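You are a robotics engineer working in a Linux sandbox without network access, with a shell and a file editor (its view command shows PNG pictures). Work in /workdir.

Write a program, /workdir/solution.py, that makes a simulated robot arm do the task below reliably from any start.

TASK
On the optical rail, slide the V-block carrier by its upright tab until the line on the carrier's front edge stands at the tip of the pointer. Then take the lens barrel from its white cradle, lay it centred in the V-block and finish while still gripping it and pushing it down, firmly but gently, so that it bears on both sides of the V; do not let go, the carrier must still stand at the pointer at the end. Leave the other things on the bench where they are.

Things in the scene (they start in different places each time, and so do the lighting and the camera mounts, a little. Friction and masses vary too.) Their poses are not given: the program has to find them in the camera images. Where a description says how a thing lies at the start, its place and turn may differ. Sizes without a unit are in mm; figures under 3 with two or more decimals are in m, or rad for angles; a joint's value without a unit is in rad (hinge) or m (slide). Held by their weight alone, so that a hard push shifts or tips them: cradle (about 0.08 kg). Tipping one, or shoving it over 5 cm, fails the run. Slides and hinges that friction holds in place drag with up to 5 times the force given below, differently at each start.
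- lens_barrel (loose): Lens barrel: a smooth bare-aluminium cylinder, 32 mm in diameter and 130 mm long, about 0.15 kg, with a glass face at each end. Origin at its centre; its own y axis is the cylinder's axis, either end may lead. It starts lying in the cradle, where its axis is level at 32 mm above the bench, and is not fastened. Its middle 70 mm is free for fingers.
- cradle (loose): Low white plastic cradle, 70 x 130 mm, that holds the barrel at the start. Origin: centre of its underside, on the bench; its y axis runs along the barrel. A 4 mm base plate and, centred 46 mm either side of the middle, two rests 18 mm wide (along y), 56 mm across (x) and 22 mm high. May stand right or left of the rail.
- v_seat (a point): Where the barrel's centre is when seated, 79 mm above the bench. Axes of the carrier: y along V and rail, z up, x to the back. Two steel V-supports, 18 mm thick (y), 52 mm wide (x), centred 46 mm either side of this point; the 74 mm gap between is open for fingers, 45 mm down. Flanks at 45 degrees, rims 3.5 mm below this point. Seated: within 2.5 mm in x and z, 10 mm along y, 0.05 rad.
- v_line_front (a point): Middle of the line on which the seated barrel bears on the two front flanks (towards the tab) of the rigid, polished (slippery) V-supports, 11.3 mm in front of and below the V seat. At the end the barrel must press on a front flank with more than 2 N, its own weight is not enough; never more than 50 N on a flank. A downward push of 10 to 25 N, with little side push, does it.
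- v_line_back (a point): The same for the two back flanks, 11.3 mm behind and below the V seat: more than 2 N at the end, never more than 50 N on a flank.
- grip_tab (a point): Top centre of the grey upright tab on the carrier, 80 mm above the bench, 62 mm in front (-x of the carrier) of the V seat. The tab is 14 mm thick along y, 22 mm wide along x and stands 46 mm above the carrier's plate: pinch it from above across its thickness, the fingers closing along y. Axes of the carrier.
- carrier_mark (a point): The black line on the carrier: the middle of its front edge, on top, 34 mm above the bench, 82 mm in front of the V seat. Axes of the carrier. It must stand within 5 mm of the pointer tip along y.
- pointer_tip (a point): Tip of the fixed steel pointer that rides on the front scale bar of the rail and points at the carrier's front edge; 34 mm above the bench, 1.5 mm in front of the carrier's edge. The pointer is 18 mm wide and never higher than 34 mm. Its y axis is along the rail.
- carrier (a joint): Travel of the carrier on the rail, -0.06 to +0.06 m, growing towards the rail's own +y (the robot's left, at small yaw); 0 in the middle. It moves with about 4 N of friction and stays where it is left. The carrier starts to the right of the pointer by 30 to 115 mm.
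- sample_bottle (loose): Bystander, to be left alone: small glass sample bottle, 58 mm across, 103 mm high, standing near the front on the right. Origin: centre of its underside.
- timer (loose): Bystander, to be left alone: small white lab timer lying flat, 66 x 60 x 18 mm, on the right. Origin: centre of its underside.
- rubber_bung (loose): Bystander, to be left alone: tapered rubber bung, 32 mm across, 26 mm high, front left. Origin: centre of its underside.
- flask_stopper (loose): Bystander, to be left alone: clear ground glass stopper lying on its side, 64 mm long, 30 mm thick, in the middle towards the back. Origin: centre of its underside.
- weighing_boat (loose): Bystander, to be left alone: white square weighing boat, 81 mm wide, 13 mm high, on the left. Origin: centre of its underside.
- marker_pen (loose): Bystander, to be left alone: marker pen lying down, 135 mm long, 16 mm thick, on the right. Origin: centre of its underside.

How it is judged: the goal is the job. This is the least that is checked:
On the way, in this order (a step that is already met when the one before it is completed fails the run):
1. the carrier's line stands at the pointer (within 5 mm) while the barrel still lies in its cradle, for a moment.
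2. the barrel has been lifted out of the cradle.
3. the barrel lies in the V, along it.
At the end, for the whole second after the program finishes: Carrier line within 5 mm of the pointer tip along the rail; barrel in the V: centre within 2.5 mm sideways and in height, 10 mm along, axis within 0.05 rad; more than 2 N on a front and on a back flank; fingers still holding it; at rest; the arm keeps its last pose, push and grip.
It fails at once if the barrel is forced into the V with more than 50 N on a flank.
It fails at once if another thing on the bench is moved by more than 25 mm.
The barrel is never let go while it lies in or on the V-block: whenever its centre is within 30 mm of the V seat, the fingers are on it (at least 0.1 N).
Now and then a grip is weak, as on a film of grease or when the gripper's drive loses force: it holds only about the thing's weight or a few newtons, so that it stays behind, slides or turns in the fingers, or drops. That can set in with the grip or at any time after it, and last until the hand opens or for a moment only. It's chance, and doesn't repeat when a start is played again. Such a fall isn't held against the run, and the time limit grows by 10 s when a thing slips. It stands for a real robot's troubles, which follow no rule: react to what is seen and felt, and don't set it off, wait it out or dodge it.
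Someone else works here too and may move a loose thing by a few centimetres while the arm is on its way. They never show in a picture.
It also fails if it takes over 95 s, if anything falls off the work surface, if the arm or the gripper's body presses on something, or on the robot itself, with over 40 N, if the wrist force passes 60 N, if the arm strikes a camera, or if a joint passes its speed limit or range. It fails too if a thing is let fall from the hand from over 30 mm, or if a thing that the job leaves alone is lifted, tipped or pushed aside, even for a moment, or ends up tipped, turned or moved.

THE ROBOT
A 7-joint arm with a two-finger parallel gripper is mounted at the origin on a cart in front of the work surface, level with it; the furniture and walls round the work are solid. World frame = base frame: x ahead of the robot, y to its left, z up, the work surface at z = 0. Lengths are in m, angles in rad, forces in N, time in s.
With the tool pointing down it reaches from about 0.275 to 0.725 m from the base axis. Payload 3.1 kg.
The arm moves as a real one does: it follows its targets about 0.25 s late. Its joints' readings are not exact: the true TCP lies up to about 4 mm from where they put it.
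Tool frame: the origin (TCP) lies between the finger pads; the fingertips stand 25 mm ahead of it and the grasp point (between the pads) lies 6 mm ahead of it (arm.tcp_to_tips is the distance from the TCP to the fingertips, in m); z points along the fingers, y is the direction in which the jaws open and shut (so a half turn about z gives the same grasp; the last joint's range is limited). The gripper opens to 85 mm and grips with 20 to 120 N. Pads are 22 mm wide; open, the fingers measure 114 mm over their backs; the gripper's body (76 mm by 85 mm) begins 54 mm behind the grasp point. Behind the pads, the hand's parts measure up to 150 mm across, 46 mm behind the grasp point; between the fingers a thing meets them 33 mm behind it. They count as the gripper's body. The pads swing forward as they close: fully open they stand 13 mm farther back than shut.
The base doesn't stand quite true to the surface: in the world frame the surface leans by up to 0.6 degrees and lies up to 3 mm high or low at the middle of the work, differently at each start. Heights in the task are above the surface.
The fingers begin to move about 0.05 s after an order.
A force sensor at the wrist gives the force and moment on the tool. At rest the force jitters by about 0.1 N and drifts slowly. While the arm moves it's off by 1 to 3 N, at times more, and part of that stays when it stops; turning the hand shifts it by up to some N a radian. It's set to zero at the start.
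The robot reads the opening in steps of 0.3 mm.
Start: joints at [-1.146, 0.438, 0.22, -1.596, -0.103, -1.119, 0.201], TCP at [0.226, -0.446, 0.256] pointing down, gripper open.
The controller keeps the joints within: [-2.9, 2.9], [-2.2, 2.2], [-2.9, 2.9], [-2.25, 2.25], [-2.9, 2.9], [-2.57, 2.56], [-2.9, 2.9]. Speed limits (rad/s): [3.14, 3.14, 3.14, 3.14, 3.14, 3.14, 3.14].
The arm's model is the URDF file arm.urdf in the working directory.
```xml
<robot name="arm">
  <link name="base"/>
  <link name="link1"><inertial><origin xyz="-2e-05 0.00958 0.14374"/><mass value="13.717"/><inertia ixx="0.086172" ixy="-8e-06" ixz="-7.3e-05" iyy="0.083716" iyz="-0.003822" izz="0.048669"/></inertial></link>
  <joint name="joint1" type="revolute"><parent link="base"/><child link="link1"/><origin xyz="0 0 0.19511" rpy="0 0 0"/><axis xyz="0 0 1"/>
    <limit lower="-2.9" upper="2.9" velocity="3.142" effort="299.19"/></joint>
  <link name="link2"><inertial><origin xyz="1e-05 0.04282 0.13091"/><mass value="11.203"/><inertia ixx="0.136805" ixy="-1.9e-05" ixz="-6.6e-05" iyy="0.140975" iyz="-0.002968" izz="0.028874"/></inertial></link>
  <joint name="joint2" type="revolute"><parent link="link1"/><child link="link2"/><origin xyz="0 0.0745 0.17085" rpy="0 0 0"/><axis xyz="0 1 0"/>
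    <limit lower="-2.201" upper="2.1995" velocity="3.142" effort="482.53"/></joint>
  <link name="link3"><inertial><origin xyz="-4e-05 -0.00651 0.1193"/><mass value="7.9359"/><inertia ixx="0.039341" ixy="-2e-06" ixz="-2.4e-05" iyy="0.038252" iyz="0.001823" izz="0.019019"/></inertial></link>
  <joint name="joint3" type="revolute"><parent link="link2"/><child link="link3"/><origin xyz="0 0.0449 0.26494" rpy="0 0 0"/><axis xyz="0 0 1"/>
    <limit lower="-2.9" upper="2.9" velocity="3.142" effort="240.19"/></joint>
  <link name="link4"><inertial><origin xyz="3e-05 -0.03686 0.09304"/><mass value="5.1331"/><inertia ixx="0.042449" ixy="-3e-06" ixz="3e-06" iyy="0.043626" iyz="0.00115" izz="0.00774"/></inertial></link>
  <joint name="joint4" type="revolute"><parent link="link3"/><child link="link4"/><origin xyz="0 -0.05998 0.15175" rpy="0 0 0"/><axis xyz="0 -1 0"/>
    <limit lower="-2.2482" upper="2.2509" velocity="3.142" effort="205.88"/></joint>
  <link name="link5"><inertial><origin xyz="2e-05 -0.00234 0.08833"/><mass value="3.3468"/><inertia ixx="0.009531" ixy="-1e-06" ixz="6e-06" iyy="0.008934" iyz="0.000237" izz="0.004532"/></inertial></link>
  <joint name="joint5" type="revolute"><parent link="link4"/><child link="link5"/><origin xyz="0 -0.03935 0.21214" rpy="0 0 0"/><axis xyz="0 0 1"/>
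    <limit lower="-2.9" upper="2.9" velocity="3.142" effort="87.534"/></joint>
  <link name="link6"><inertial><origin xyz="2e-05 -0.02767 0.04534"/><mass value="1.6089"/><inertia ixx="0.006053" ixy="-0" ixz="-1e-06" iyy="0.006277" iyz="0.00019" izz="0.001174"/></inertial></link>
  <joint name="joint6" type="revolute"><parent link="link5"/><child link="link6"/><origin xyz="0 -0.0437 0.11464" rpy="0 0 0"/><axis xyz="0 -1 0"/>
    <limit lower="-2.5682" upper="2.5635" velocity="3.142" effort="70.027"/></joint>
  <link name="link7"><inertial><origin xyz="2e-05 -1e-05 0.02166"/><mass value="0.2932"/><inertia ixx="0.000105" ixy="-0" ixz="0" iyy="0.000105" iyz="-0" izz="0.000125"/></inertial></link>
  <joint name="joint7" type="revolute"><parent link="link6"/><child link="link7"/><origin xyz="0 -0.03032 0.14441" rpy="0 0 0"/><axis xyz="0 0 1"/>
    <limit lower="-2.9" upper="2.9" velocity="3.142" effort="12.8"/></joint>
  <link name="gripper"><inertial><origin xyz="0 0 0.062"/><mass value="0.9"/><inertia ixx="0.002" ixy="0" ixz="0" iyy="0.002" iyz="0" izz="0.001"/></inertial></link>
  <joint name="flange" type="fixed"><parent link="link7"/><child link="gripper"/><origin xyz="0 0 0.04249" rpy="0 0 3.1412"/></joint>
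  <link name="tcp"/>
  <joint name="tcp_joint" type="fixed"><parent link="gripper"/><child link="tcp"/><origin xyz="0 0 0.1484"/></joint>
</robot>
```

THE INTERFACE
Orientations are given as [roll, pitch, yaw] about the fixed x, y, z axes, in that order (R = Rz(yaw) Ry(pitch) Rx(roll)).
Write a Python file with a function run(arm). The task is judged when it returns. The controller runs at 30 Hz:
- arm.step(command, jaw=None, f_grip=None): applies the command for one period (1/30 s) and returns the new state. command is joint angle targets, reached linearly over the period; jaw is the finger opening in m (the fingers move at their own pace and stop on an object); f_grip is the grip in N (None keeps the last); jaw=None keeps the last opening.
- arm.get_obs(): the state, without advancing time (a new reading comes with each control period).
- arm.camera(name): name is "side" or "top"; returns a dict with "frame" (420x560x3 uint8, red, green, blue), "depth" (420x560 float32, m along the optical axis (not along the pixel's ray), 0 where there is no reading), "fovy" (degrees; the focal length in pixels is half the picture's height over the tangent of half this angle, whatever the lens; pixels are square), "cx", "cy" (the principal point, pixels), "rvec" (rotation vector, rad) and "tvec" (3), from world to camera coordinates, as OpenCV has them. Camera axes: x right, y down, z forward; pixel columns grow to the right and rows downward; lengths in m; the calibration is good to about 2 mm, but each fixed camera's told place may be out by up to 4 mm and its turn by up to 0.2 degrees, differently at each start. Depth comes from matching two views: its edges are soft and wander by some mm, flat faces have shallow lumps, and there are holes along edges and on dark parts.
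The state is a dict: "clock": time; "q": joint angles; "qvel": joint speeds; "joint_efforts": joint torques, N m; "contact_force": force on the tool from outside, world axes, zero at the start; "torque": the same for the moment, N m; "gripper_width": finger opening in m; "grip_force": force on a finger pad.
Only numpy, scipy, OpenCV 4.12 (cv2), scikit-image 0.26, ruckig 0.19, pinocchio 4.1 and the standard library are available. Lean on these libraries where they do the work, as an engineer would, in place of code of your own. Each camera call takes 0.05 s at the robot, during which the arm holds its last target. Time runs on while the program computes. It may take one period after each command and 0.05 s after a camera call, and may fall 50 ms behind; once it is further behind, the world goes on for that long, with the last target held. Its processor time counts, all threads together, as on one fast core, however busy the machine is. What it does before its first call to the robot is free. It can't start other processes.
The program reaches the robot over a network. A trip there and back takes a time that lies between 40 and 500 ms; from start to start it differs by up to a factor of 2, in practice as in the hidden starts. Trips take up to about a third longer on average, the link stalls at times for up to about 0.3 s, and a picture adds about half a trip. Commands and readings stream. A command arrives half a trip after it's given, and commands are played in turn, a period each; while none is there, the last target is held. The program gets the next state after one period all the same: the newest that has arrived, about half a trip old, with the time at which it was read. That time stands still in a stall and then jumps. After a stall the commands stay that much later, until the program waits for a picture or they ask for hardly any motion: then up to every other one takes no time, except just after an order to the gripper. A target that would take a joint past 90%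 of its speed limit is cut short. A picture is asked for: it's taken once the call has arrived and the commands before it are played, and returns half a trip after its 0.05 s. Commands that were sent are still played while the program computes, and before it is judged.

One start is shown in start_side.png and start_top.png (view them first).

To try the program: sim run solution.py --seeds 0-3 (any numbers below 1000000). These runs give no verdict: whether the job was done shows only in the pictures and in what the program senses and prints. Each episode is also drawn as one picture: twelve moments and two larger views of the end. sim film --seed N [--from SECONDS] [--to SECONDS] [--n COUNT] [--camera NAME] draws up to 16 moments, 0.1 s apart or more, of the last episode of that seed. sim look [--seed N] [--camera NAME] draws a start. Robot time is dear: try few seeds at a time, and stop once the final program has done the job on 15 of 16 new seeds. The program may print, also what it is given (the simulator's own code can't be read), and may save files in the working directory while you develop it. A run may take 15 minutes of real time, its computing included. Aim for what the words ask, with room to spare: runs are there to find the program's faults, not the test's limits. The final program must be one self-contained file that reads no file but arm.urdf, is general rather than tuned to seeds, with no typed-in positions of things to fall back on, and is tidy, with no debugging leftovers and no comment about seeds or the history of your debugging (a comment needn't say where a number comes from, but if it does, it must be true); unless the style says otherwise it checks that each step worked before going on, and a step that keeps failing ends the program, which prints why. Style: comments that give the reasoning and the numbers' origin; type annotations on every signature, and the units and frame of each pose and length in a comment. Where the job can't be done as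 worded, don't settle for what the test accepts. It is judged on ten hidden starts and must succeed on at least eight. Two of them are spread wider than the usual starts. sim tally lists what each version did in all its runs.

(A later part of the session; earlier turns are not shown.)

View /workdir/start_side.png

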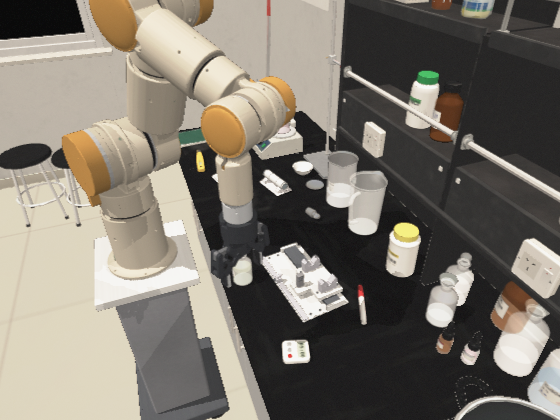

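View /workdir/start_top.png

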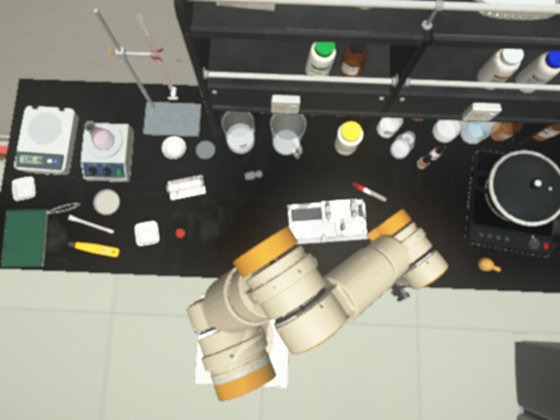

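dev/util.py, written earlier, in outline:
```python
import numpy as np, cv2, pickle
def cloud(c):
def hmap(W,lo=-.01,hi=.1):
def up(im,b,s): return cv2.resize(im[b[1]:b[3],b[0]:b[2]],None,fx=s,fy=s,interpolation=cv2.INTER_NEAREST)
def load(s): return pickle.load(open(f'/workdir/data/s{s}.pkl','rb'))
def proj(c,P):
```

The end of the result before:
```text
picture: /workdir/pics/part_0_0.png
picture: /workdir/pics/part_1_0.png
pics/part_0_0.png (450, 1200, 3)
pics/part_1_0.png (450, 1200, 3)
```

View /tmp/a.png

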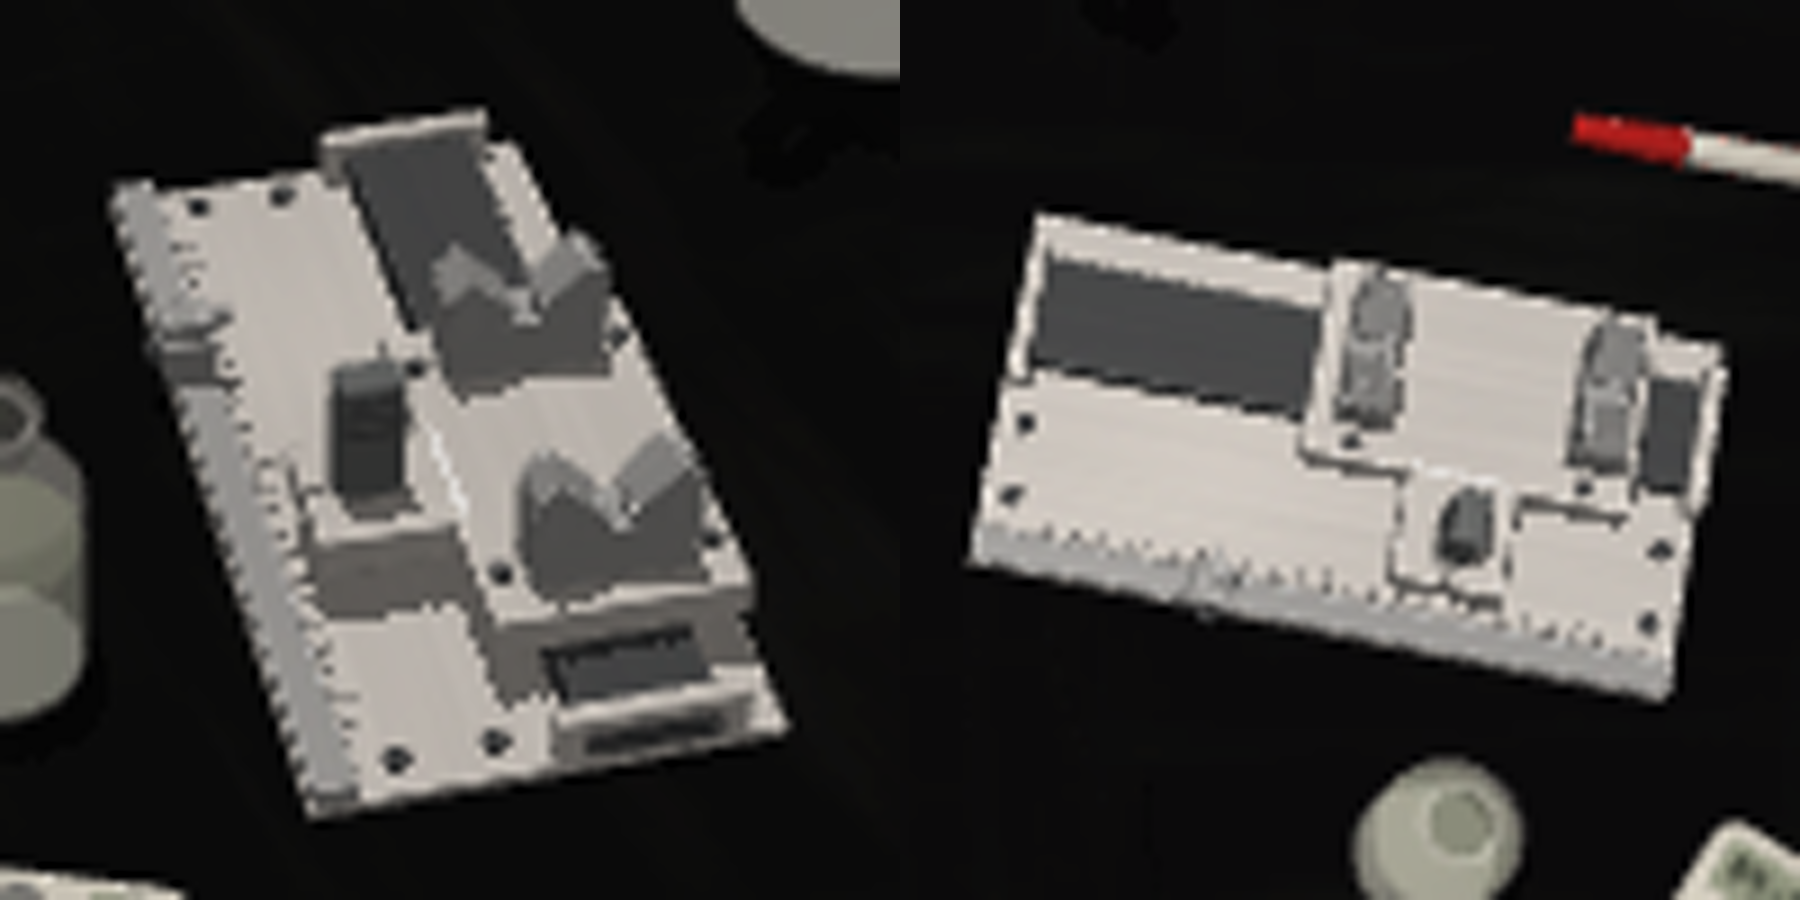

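```bash
cd /workdir/dev; cat > fit.py <<'E'
from util import *
from scipy.spatial.transform import Rotation as Rot
SS=5
G0=dict(bx0=-108,bx1=44,by=142,bz=6,sx1=-94,sz=13,rx=22,rz=20,ex=30,ey=134,ez=25,cx=40,cy=62,cz0=22,ty=22,px0=-108,px1=-94,pz0=30,vx=26,vz=68.5,hy=128,hx0=-80,hx1=-50,py=9,ty0=22,pw=9,vr=19.1,kx=34)
def prism(name,poly,axis,lo,hi,mats=None):
    # faces of an extruded polygon
    poly=np.array(poly,float);n=len(poly)
    def P(p,t): return np.insert(p,axis,t,axis=-1)
    area=np.sum(poly[:,0]*np.roll(poly[:,1],-1)-poly[:,1]*np.roll(poly[:,0],-1))
    F=[]
    for i in range(n):
        a,b=poly[i],poly[(i+1)%n];d=b-a;nn=np.sign(area)*np.array([d[1],-d[0]])/np.hypot(*d)
        F.append((name,P(nn,0),np.array([P(a,lo),P(b,lo),P(b,hi),P(a,hi)])))
    e=np.eye(3)[axis]
    F+= [(name,-e,P(poly,lo)),(name,e,P(poly,hi))]
    return F
def box(name,x0,x1,y0,y1,z0,z1): return prism(name,[(x0,y0),(x1,y0),(x1,y1),(x0,y1)],2,z0,z1)
def model(g):
    G=type('G',(),g)
    F=[]
    def add(f,m): F.extend((n,nn,p,m) for n,nn,p in f)
    add(box('base',G.bx0,G.bx1,-G.by,G.by,0,G.bz),0)
    for sy in(-1,1):
        for hx in (G.hx0,G.hx1):
            a=np.arange(8)*np.pi/4
            add([('screw',np.array([0,0,1.]),np.c_[hx+3.3*np.cos(a),sy*G.hy+3.3*np.sin(a),np.full(8,G.bz+.5)])],0)
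    add(box('stopL',-G.ex,G.ex,G.ey,G.by,G.bz,G.ez),0)
    add(box('rail',-G.rx,G.rx,-G.ey,G.ey,G.bz,G.rz),0)
    add(box('bar',G.bx0,G.sx1,-G.by,G.by,G.bz,G.sz),0)
    add(box('plate',-G.cx,G.cx,-G.cy,G.cy,G.cz0,34),1)
    add(box('tongue',-82,-G.cx,-G.ty,G.ty,G.ty0,34),1)
    add(box('stopR',-G.ex,G.ex,-G.by,-G.ey,G.bz,G.ez),0)
    add(box('post',G.px0,G.px1,-G.py,G.py,G.sz,G.pz0),2)
    add(prism('tip',[(G.px0,-G.pw),(G.px1,-G.pw),(-83.5,0),(G.px1,G.pw),(G.px0,G.pw)],2,G.pz0,34),2)
    V=[(G.vx,34),(G.vx,G.vz),(G.vr,75.5),(0,56.4),(-G.vr,75.5),(-G.vx,G.vz),(-G.vx,34)]
    add(prism('vL',V,1,37,55),1)
    add(box('tab',-73,-51,-7,7,34,80),1)
    add(prism('vR',V,1,-55,-37),1)
    return F
class View:
    def __init__(s,c,F,x,blur):
        s.c=c;s.f=210/np.tan(np.radians(c['fovy'])/2);s.R=cv2.Rodrigues(np.array(c['rvec']))[0];s.C=-s.R.T@c['tvec'];s.blur=blur
        s.setm(F,x)
        uv=s.pts(x);s.lo=np.floor(uv.min(0)-6).astype(int);s.hi=np.ceil(uv.max(0)+6).astype(int)
        s.I=c['frame'][s.lo[1]:s.hi[1],s.lo[0]:s.hi[0]].mean(2)
    def setm(s,F,x):
        R=Rot.from_euler('xyz',[x[5],x[6],x[2]]).as_matrix();Cl=(s.C-[x[0],x[1],0])@R*1000
        F=[f for f in F if f[1]@(Cl-f[2][0]-[0,(0,x[3],x[4])[f[3]]*1000,0])>0]
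        s.F=F;s.P=np.vstack([f[2] for f in F])/1000;s.m=np.concatenate([[f[3]]*len(f[2]) for f in F]);s.cut=np.cumsum([len(f[2]) for f in F])[:-1]
        s.keys=[(f[0],)+tuple(np.round(f[1]*1.4).astype(int)) for f in F]
    def pts(s,x):
        P=s.P.copy();P[:,1]+=np.array([0,x[3],x[4]])[s.m]
        return proj(s.c,P@Rot.from_euler('xyz',[x[5],x[6],x[2]]).as_matrix().T+[x[0],x[1],0])
    def labels(s,x):
        uv=np.round((((s.pts(x)-s.lo)+.5)*SS-.5)*16).astype(np.int32)
        L=np.zeros((s.I.shape[0]*SS,s.I.shape[1]*SS),np.uint8)
        for k,p in zip(s.keys,np.split(uv,s.cut)): cv2.fillPoly(L,[p],s.ids.setdefault(k,len(s.ids)+1),shift=4)
        return L
    def cover(s,x):
        s.ids={};L=s.labels(x);h,w=s.I.shape;K=len(s.ids)+1
        pix=(np.arange(h*SS)//SS*w)[:,None]+np.arange(w*SS)//SS
        A=np.bincount((pix*K+L).ravel(),minlength=h*w*K).reshape(h,w,K).astype(np.float32)/SS**2
        return cv2.GaussianBlur(A,(0,0),s.blur).reshape(h*w,K)
    def render(s,x,col):
        c=np.full(256,150,np.float32);c[:len(col)]=col
        return cv2.GaussianBlur(cv2.resize(cv2.LUT(s.labels(x),c),s.I.shape[::-1],interpolation=cv2.INTER_AREA),(0,0),s.blur).ravel()
    def shade(s,x):
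        A=s.cover(x);I=s.I.ravel()
        m=cv2.dilate((A[:,0]<.9).reshape(s.I.shape).astype(np.uint8),np.ones((5,5))).ravel().astype(float)
        w=m
        for _ in range(3):
            Aw=A*w[:,None];col=np.linalg.solve(Aw.T@A+.05*np.eye(A.shape[1]),Aw.T@I+.05*150)
            col=np.clip(col,0,270)
            r=I-A@col;w=m/(1+(r/30)**2)
        return A,col,r,w,m
STEP=np.array([.001,.001,.008,.0012,.0012,.01,.01])
def fit(v,x,free,n=8):
    x=x.copy()
    for it in range(n):
        A,col,r,w,m=v.shade(x)
        J=np.stack([(v.render(x+np.eye(7)[i]*STEP[i],col)-v.render(x-np.eye(7)[i]*STEP[i],col))/2 for i in free],1)
        M=np.c_[J,A];H=(M*w[:,None]).T@M+np.diag([300 if i<5 else 5000 for i in free]+[.05]*A.shape[1])
        b=(M*w[:,None]).T@r;b[:len(free)]-=[0 if i<5 else 5000*x[i]/STEP[i] for i in free]
        d=np.linalg.solve(H,b)[:len(free)]
        x[free]+=np.clip(d,-3,3)*STEP[free]
    return x
def cost(v,x):
    A,col,r,w,m=v.shade(x);return np.sum(m*np.log1p((r/30)**2))
def scan(v,x,i,vals):
    cs=[]
    for a in vals:
        y=x.copy();y[i]=a;cs.append(cost(v,y))
    y[i]=vals[np.argmin(cs)];return y,np.array(cs)
def show(v,x,s=6):
    A,col,r,w,m=v.shade(x)
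    im=np.hstack([v.I,(A@col).reshape(v.I.shape),128+(r*m).reshape(v.I.shape)])
    return cv2.resize(np.clip(im,0,255).astype(np.uint8),None,fx=s,fy=s,interpolation=cv2.INTER_NEAREST)
def tile(T,n):
    h=max(t.shape[0] for t in T);w=max(t.shape[1] for t in T)
    T=[cv2.copyMakeBorder(t,0,h-t.shape[0],0,w-t.shape[1],0) for t in T];T+=[T[0]*0]*(-len(T)%n)
    return np.vstack([np.hstack(T[i:i+n]) for i in range(0,len(T),n)])
E
cat > cal.py <<'E'
from fit import *
import time
g=dict(G0);F=model(g);VS=[]
for s in range(8):
    d=load(s);r=railrect(d['top'][0])
    x=np.array([r[0]+.031*np.cos(r[2]),r[1]+.031*np.sin(r[2]),r[2],-.03,.03,0,0])
    v=View(d['top'][0],F,x,.8);x=fit(v,x,[0,1,2],5);x,_=scan(v,x,3,np.arange(-.06,.03,.005));x=fit(v,x,[0,1,2,3])
    u=View(d['side'][0],F,x,.45);y=fit(u,x,[0,1,2],10);y=fit(u,y,[0,1,2,3]);y,_=scan(u,y,4,np.arange(-.02,.07,.003));y=fit(u,y,[0,1,2,3,4])
    x[4]=y[4];print(s,(x*1000).round(1),(y*1000).round(1));VS+=[[v,x,[0,1,2,3]],[u,y,[0,1,2,3,4,5,6]]]
names=[k for k in g if k not in('py','kx','vx')]
for it in range(14):
    H=np.eye(len(names))*2000;b=np.zeros(len(names));tot=0
    Fs=[(model({**g,k:g[k]+1}),model({**g,k:g[k]-1})) for k in names];F=model(g)
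    for e in VS:
        v,x,free=e;v.setm(F,x);x=e[1]=fit(v,x,free,2);A,col,r,w,m=v.shade(x);tot+=np.sum(m*np.log1p((r/30)**2))
        Jx=np.stack([(v.render(x+np.eye(7)[i]*STEP[i],col)-v.render(x-np.eye(7)[i]*STEP[i],col))/2 for i in free],1)
        J=[]
        for a,c in Fs:
            v.setm(a,x);p=v.render(x,col);v.setm(c,x);J.append((p-v.render(x,col))/2)
        v.setm(F,x);J=np.stack(J,1);M=np.c_[Jx,A];sw=np.sqrt(w)[:,None]*(1 if len(free)>4 else .5)
        M=M*sw;J=J*sw;J=J-M@np.linalg.solve(M.T@M+.05*np.eye(M.shape[1]),M.T@J)
        H+=J.T@J;b+=J.T@(r*sw[:,0])
    d=np.clip(np.linalg.solve(H,b),-2,2)
    for k,a in zip(names,d): g[k]=round(float(g[k]+a),2)
    print(it,round(tot),np.abs(d).max())
print(g)
for e in VS: print((e[1]*1000).round(1))
pickle.dump((g,[e[1] for e in VS]),open('cal.pkl','wb'))
cv2.imwrite('/tmp/side.png',tile([show(e[0],e[1],4) for e in VS[1::2]],2));cv2.imwrite('/tmp/top.png',tile([show(e[0],e[1],3) for e in VS[::2]],2))
E
export OMP_NUM_THREADS=1; time python cal.py
```

View /tmp/side.png

View /tmp/top.png

```text
0 [ 510.3 -281.  -192.5  -45.8   44.3    0.     0. ] [ 503.5 -281.3 -197.8  -44.4   44.3    0.     0. ]
1 [461.6 219.5 179.3 -45.6  38.2   0.    0. ] [466.1 205.9 176.1 -46.4  38.2   0.    0. ]
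2 [ 598.8 -216.1 -164.4  -38.7   23.2    0.     0. ] [ 595.3 -215.1 -166.   -40.    23.2    0.     0. ]
3 [571.2 127.1  34.4 -41.9  22.4   0.    0. ] [569.7 121.7  33.6 -39.7  22.4   0.    0. ]
4 [ 523.2 -220.8 -169.1  -29.7   51.2    0.     0. ] [ 527.1 -222.  -171.3  -31.4   51.2    0.     0. ]
5 [522.8 191.8 -86.8 -42.7  39.8   0.    0. ] [522.1 194.2 -95.8 -42.4  39.8   0.    0. ]
6 [ 533.1 -214.5  -46.   -52.5    6.6    0.     0. ] [ 535.1 -209.7  -51.4  -52.2    6.6    0.     0. ]
7 [ 562.1  239.  -110.9  -35.2   13.     0.     0. ] [ 555.8  239.7 -120.4  -33.1   13.     0.     0. ]
0 12281 1.7633024929518384
1 10555 2.0
2 9480 1.7266500620557639
3 8946 1.6338954857329002
4 8636 1.8460179048699097
5 8475 1.756250238898774
6 8380 1.68747622807113
7 8392 1.447673844267817
8 8115 0.7908693873563867
9 8216 0.7667431811677429
10 8214 0.5289950441053567
11 8128 0.6156214663150532
12 8133 0.746620548471751
13 8049 0.7050629465058739
{'bx0': -104.2, 'bx1': 43.26, 'by': 141.84, 'bz': 4.48, 'sx1': -89.14, 'sz': 12.07, 'rx': 20.27, 'rz': 16.57, 'ex': 28.36, 'ey': 132.4, 'ez': 21.48, 'cx': 40.57, 'cy': 65.67, 'cz0': 13.13, 'ty': 22.41, 'px0': -107.84, 'px1': -91.07, 'pz0': 28.35, 'vx': 26, 'vz': 68.75, 'hy': 128.13, 'hx0': -74.26, 'hx1': -44.28, 'py': 9, 'ty0': 5.87, 'pw': 5.34, 'vr': 19.27, 'kx': 34}
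[ 510.3 -281.3 -195.4  -44.    44.3    0.     0. ]
[ 503.4 -279.6 -198.1  -44.9   43.8   -0.6    2.6]
[461.9 219.5 177.4 -46.1  38.2   0.    0. ]
[465.7 207.6 173.2 -47.5  36.8  -3.5  11.2]
[ 598.9 -215.9 -166.1  -40.8   23.2    0.     0. ]
[ 595.3 -212.6 -165.1  -40.5   22.5    6.    -1.2]
[571.3 127.8  34.9 -39.9  22.4   0.    0. ]
[570.2 122.9  24.3 -41.2  20.5  -9.5  -5.9]
[ 523.4 -220.9 -171.2  -32.    51.2    0.     0. ]
[ 526.4 -221.  -169.1  -32.1   49.6   -6.     7.1]
[522.9 192.3 -88.2 -44.3  39.8   0.    0. ]
[522.1 198.9 -86.1 -44.3  35.6   8.6   1.5]
[ 533.3 -214.4  -48.1  -53.6    6.6    0.     0. ]
[ 5.347e+02 -2.082e+02 -5.280e+01 -5.300e+01  2.500e+00 -4.000e-01
  6.900e+00]
[ 562.   239.8 -112.5  -36.6   13.     0.     0. ]
[ 555.7  244.  -110.7  -35.5   15.7    6.2   -0.6]

real	0m19.422s
user	0m18.525s
sys	0m0.891s
```

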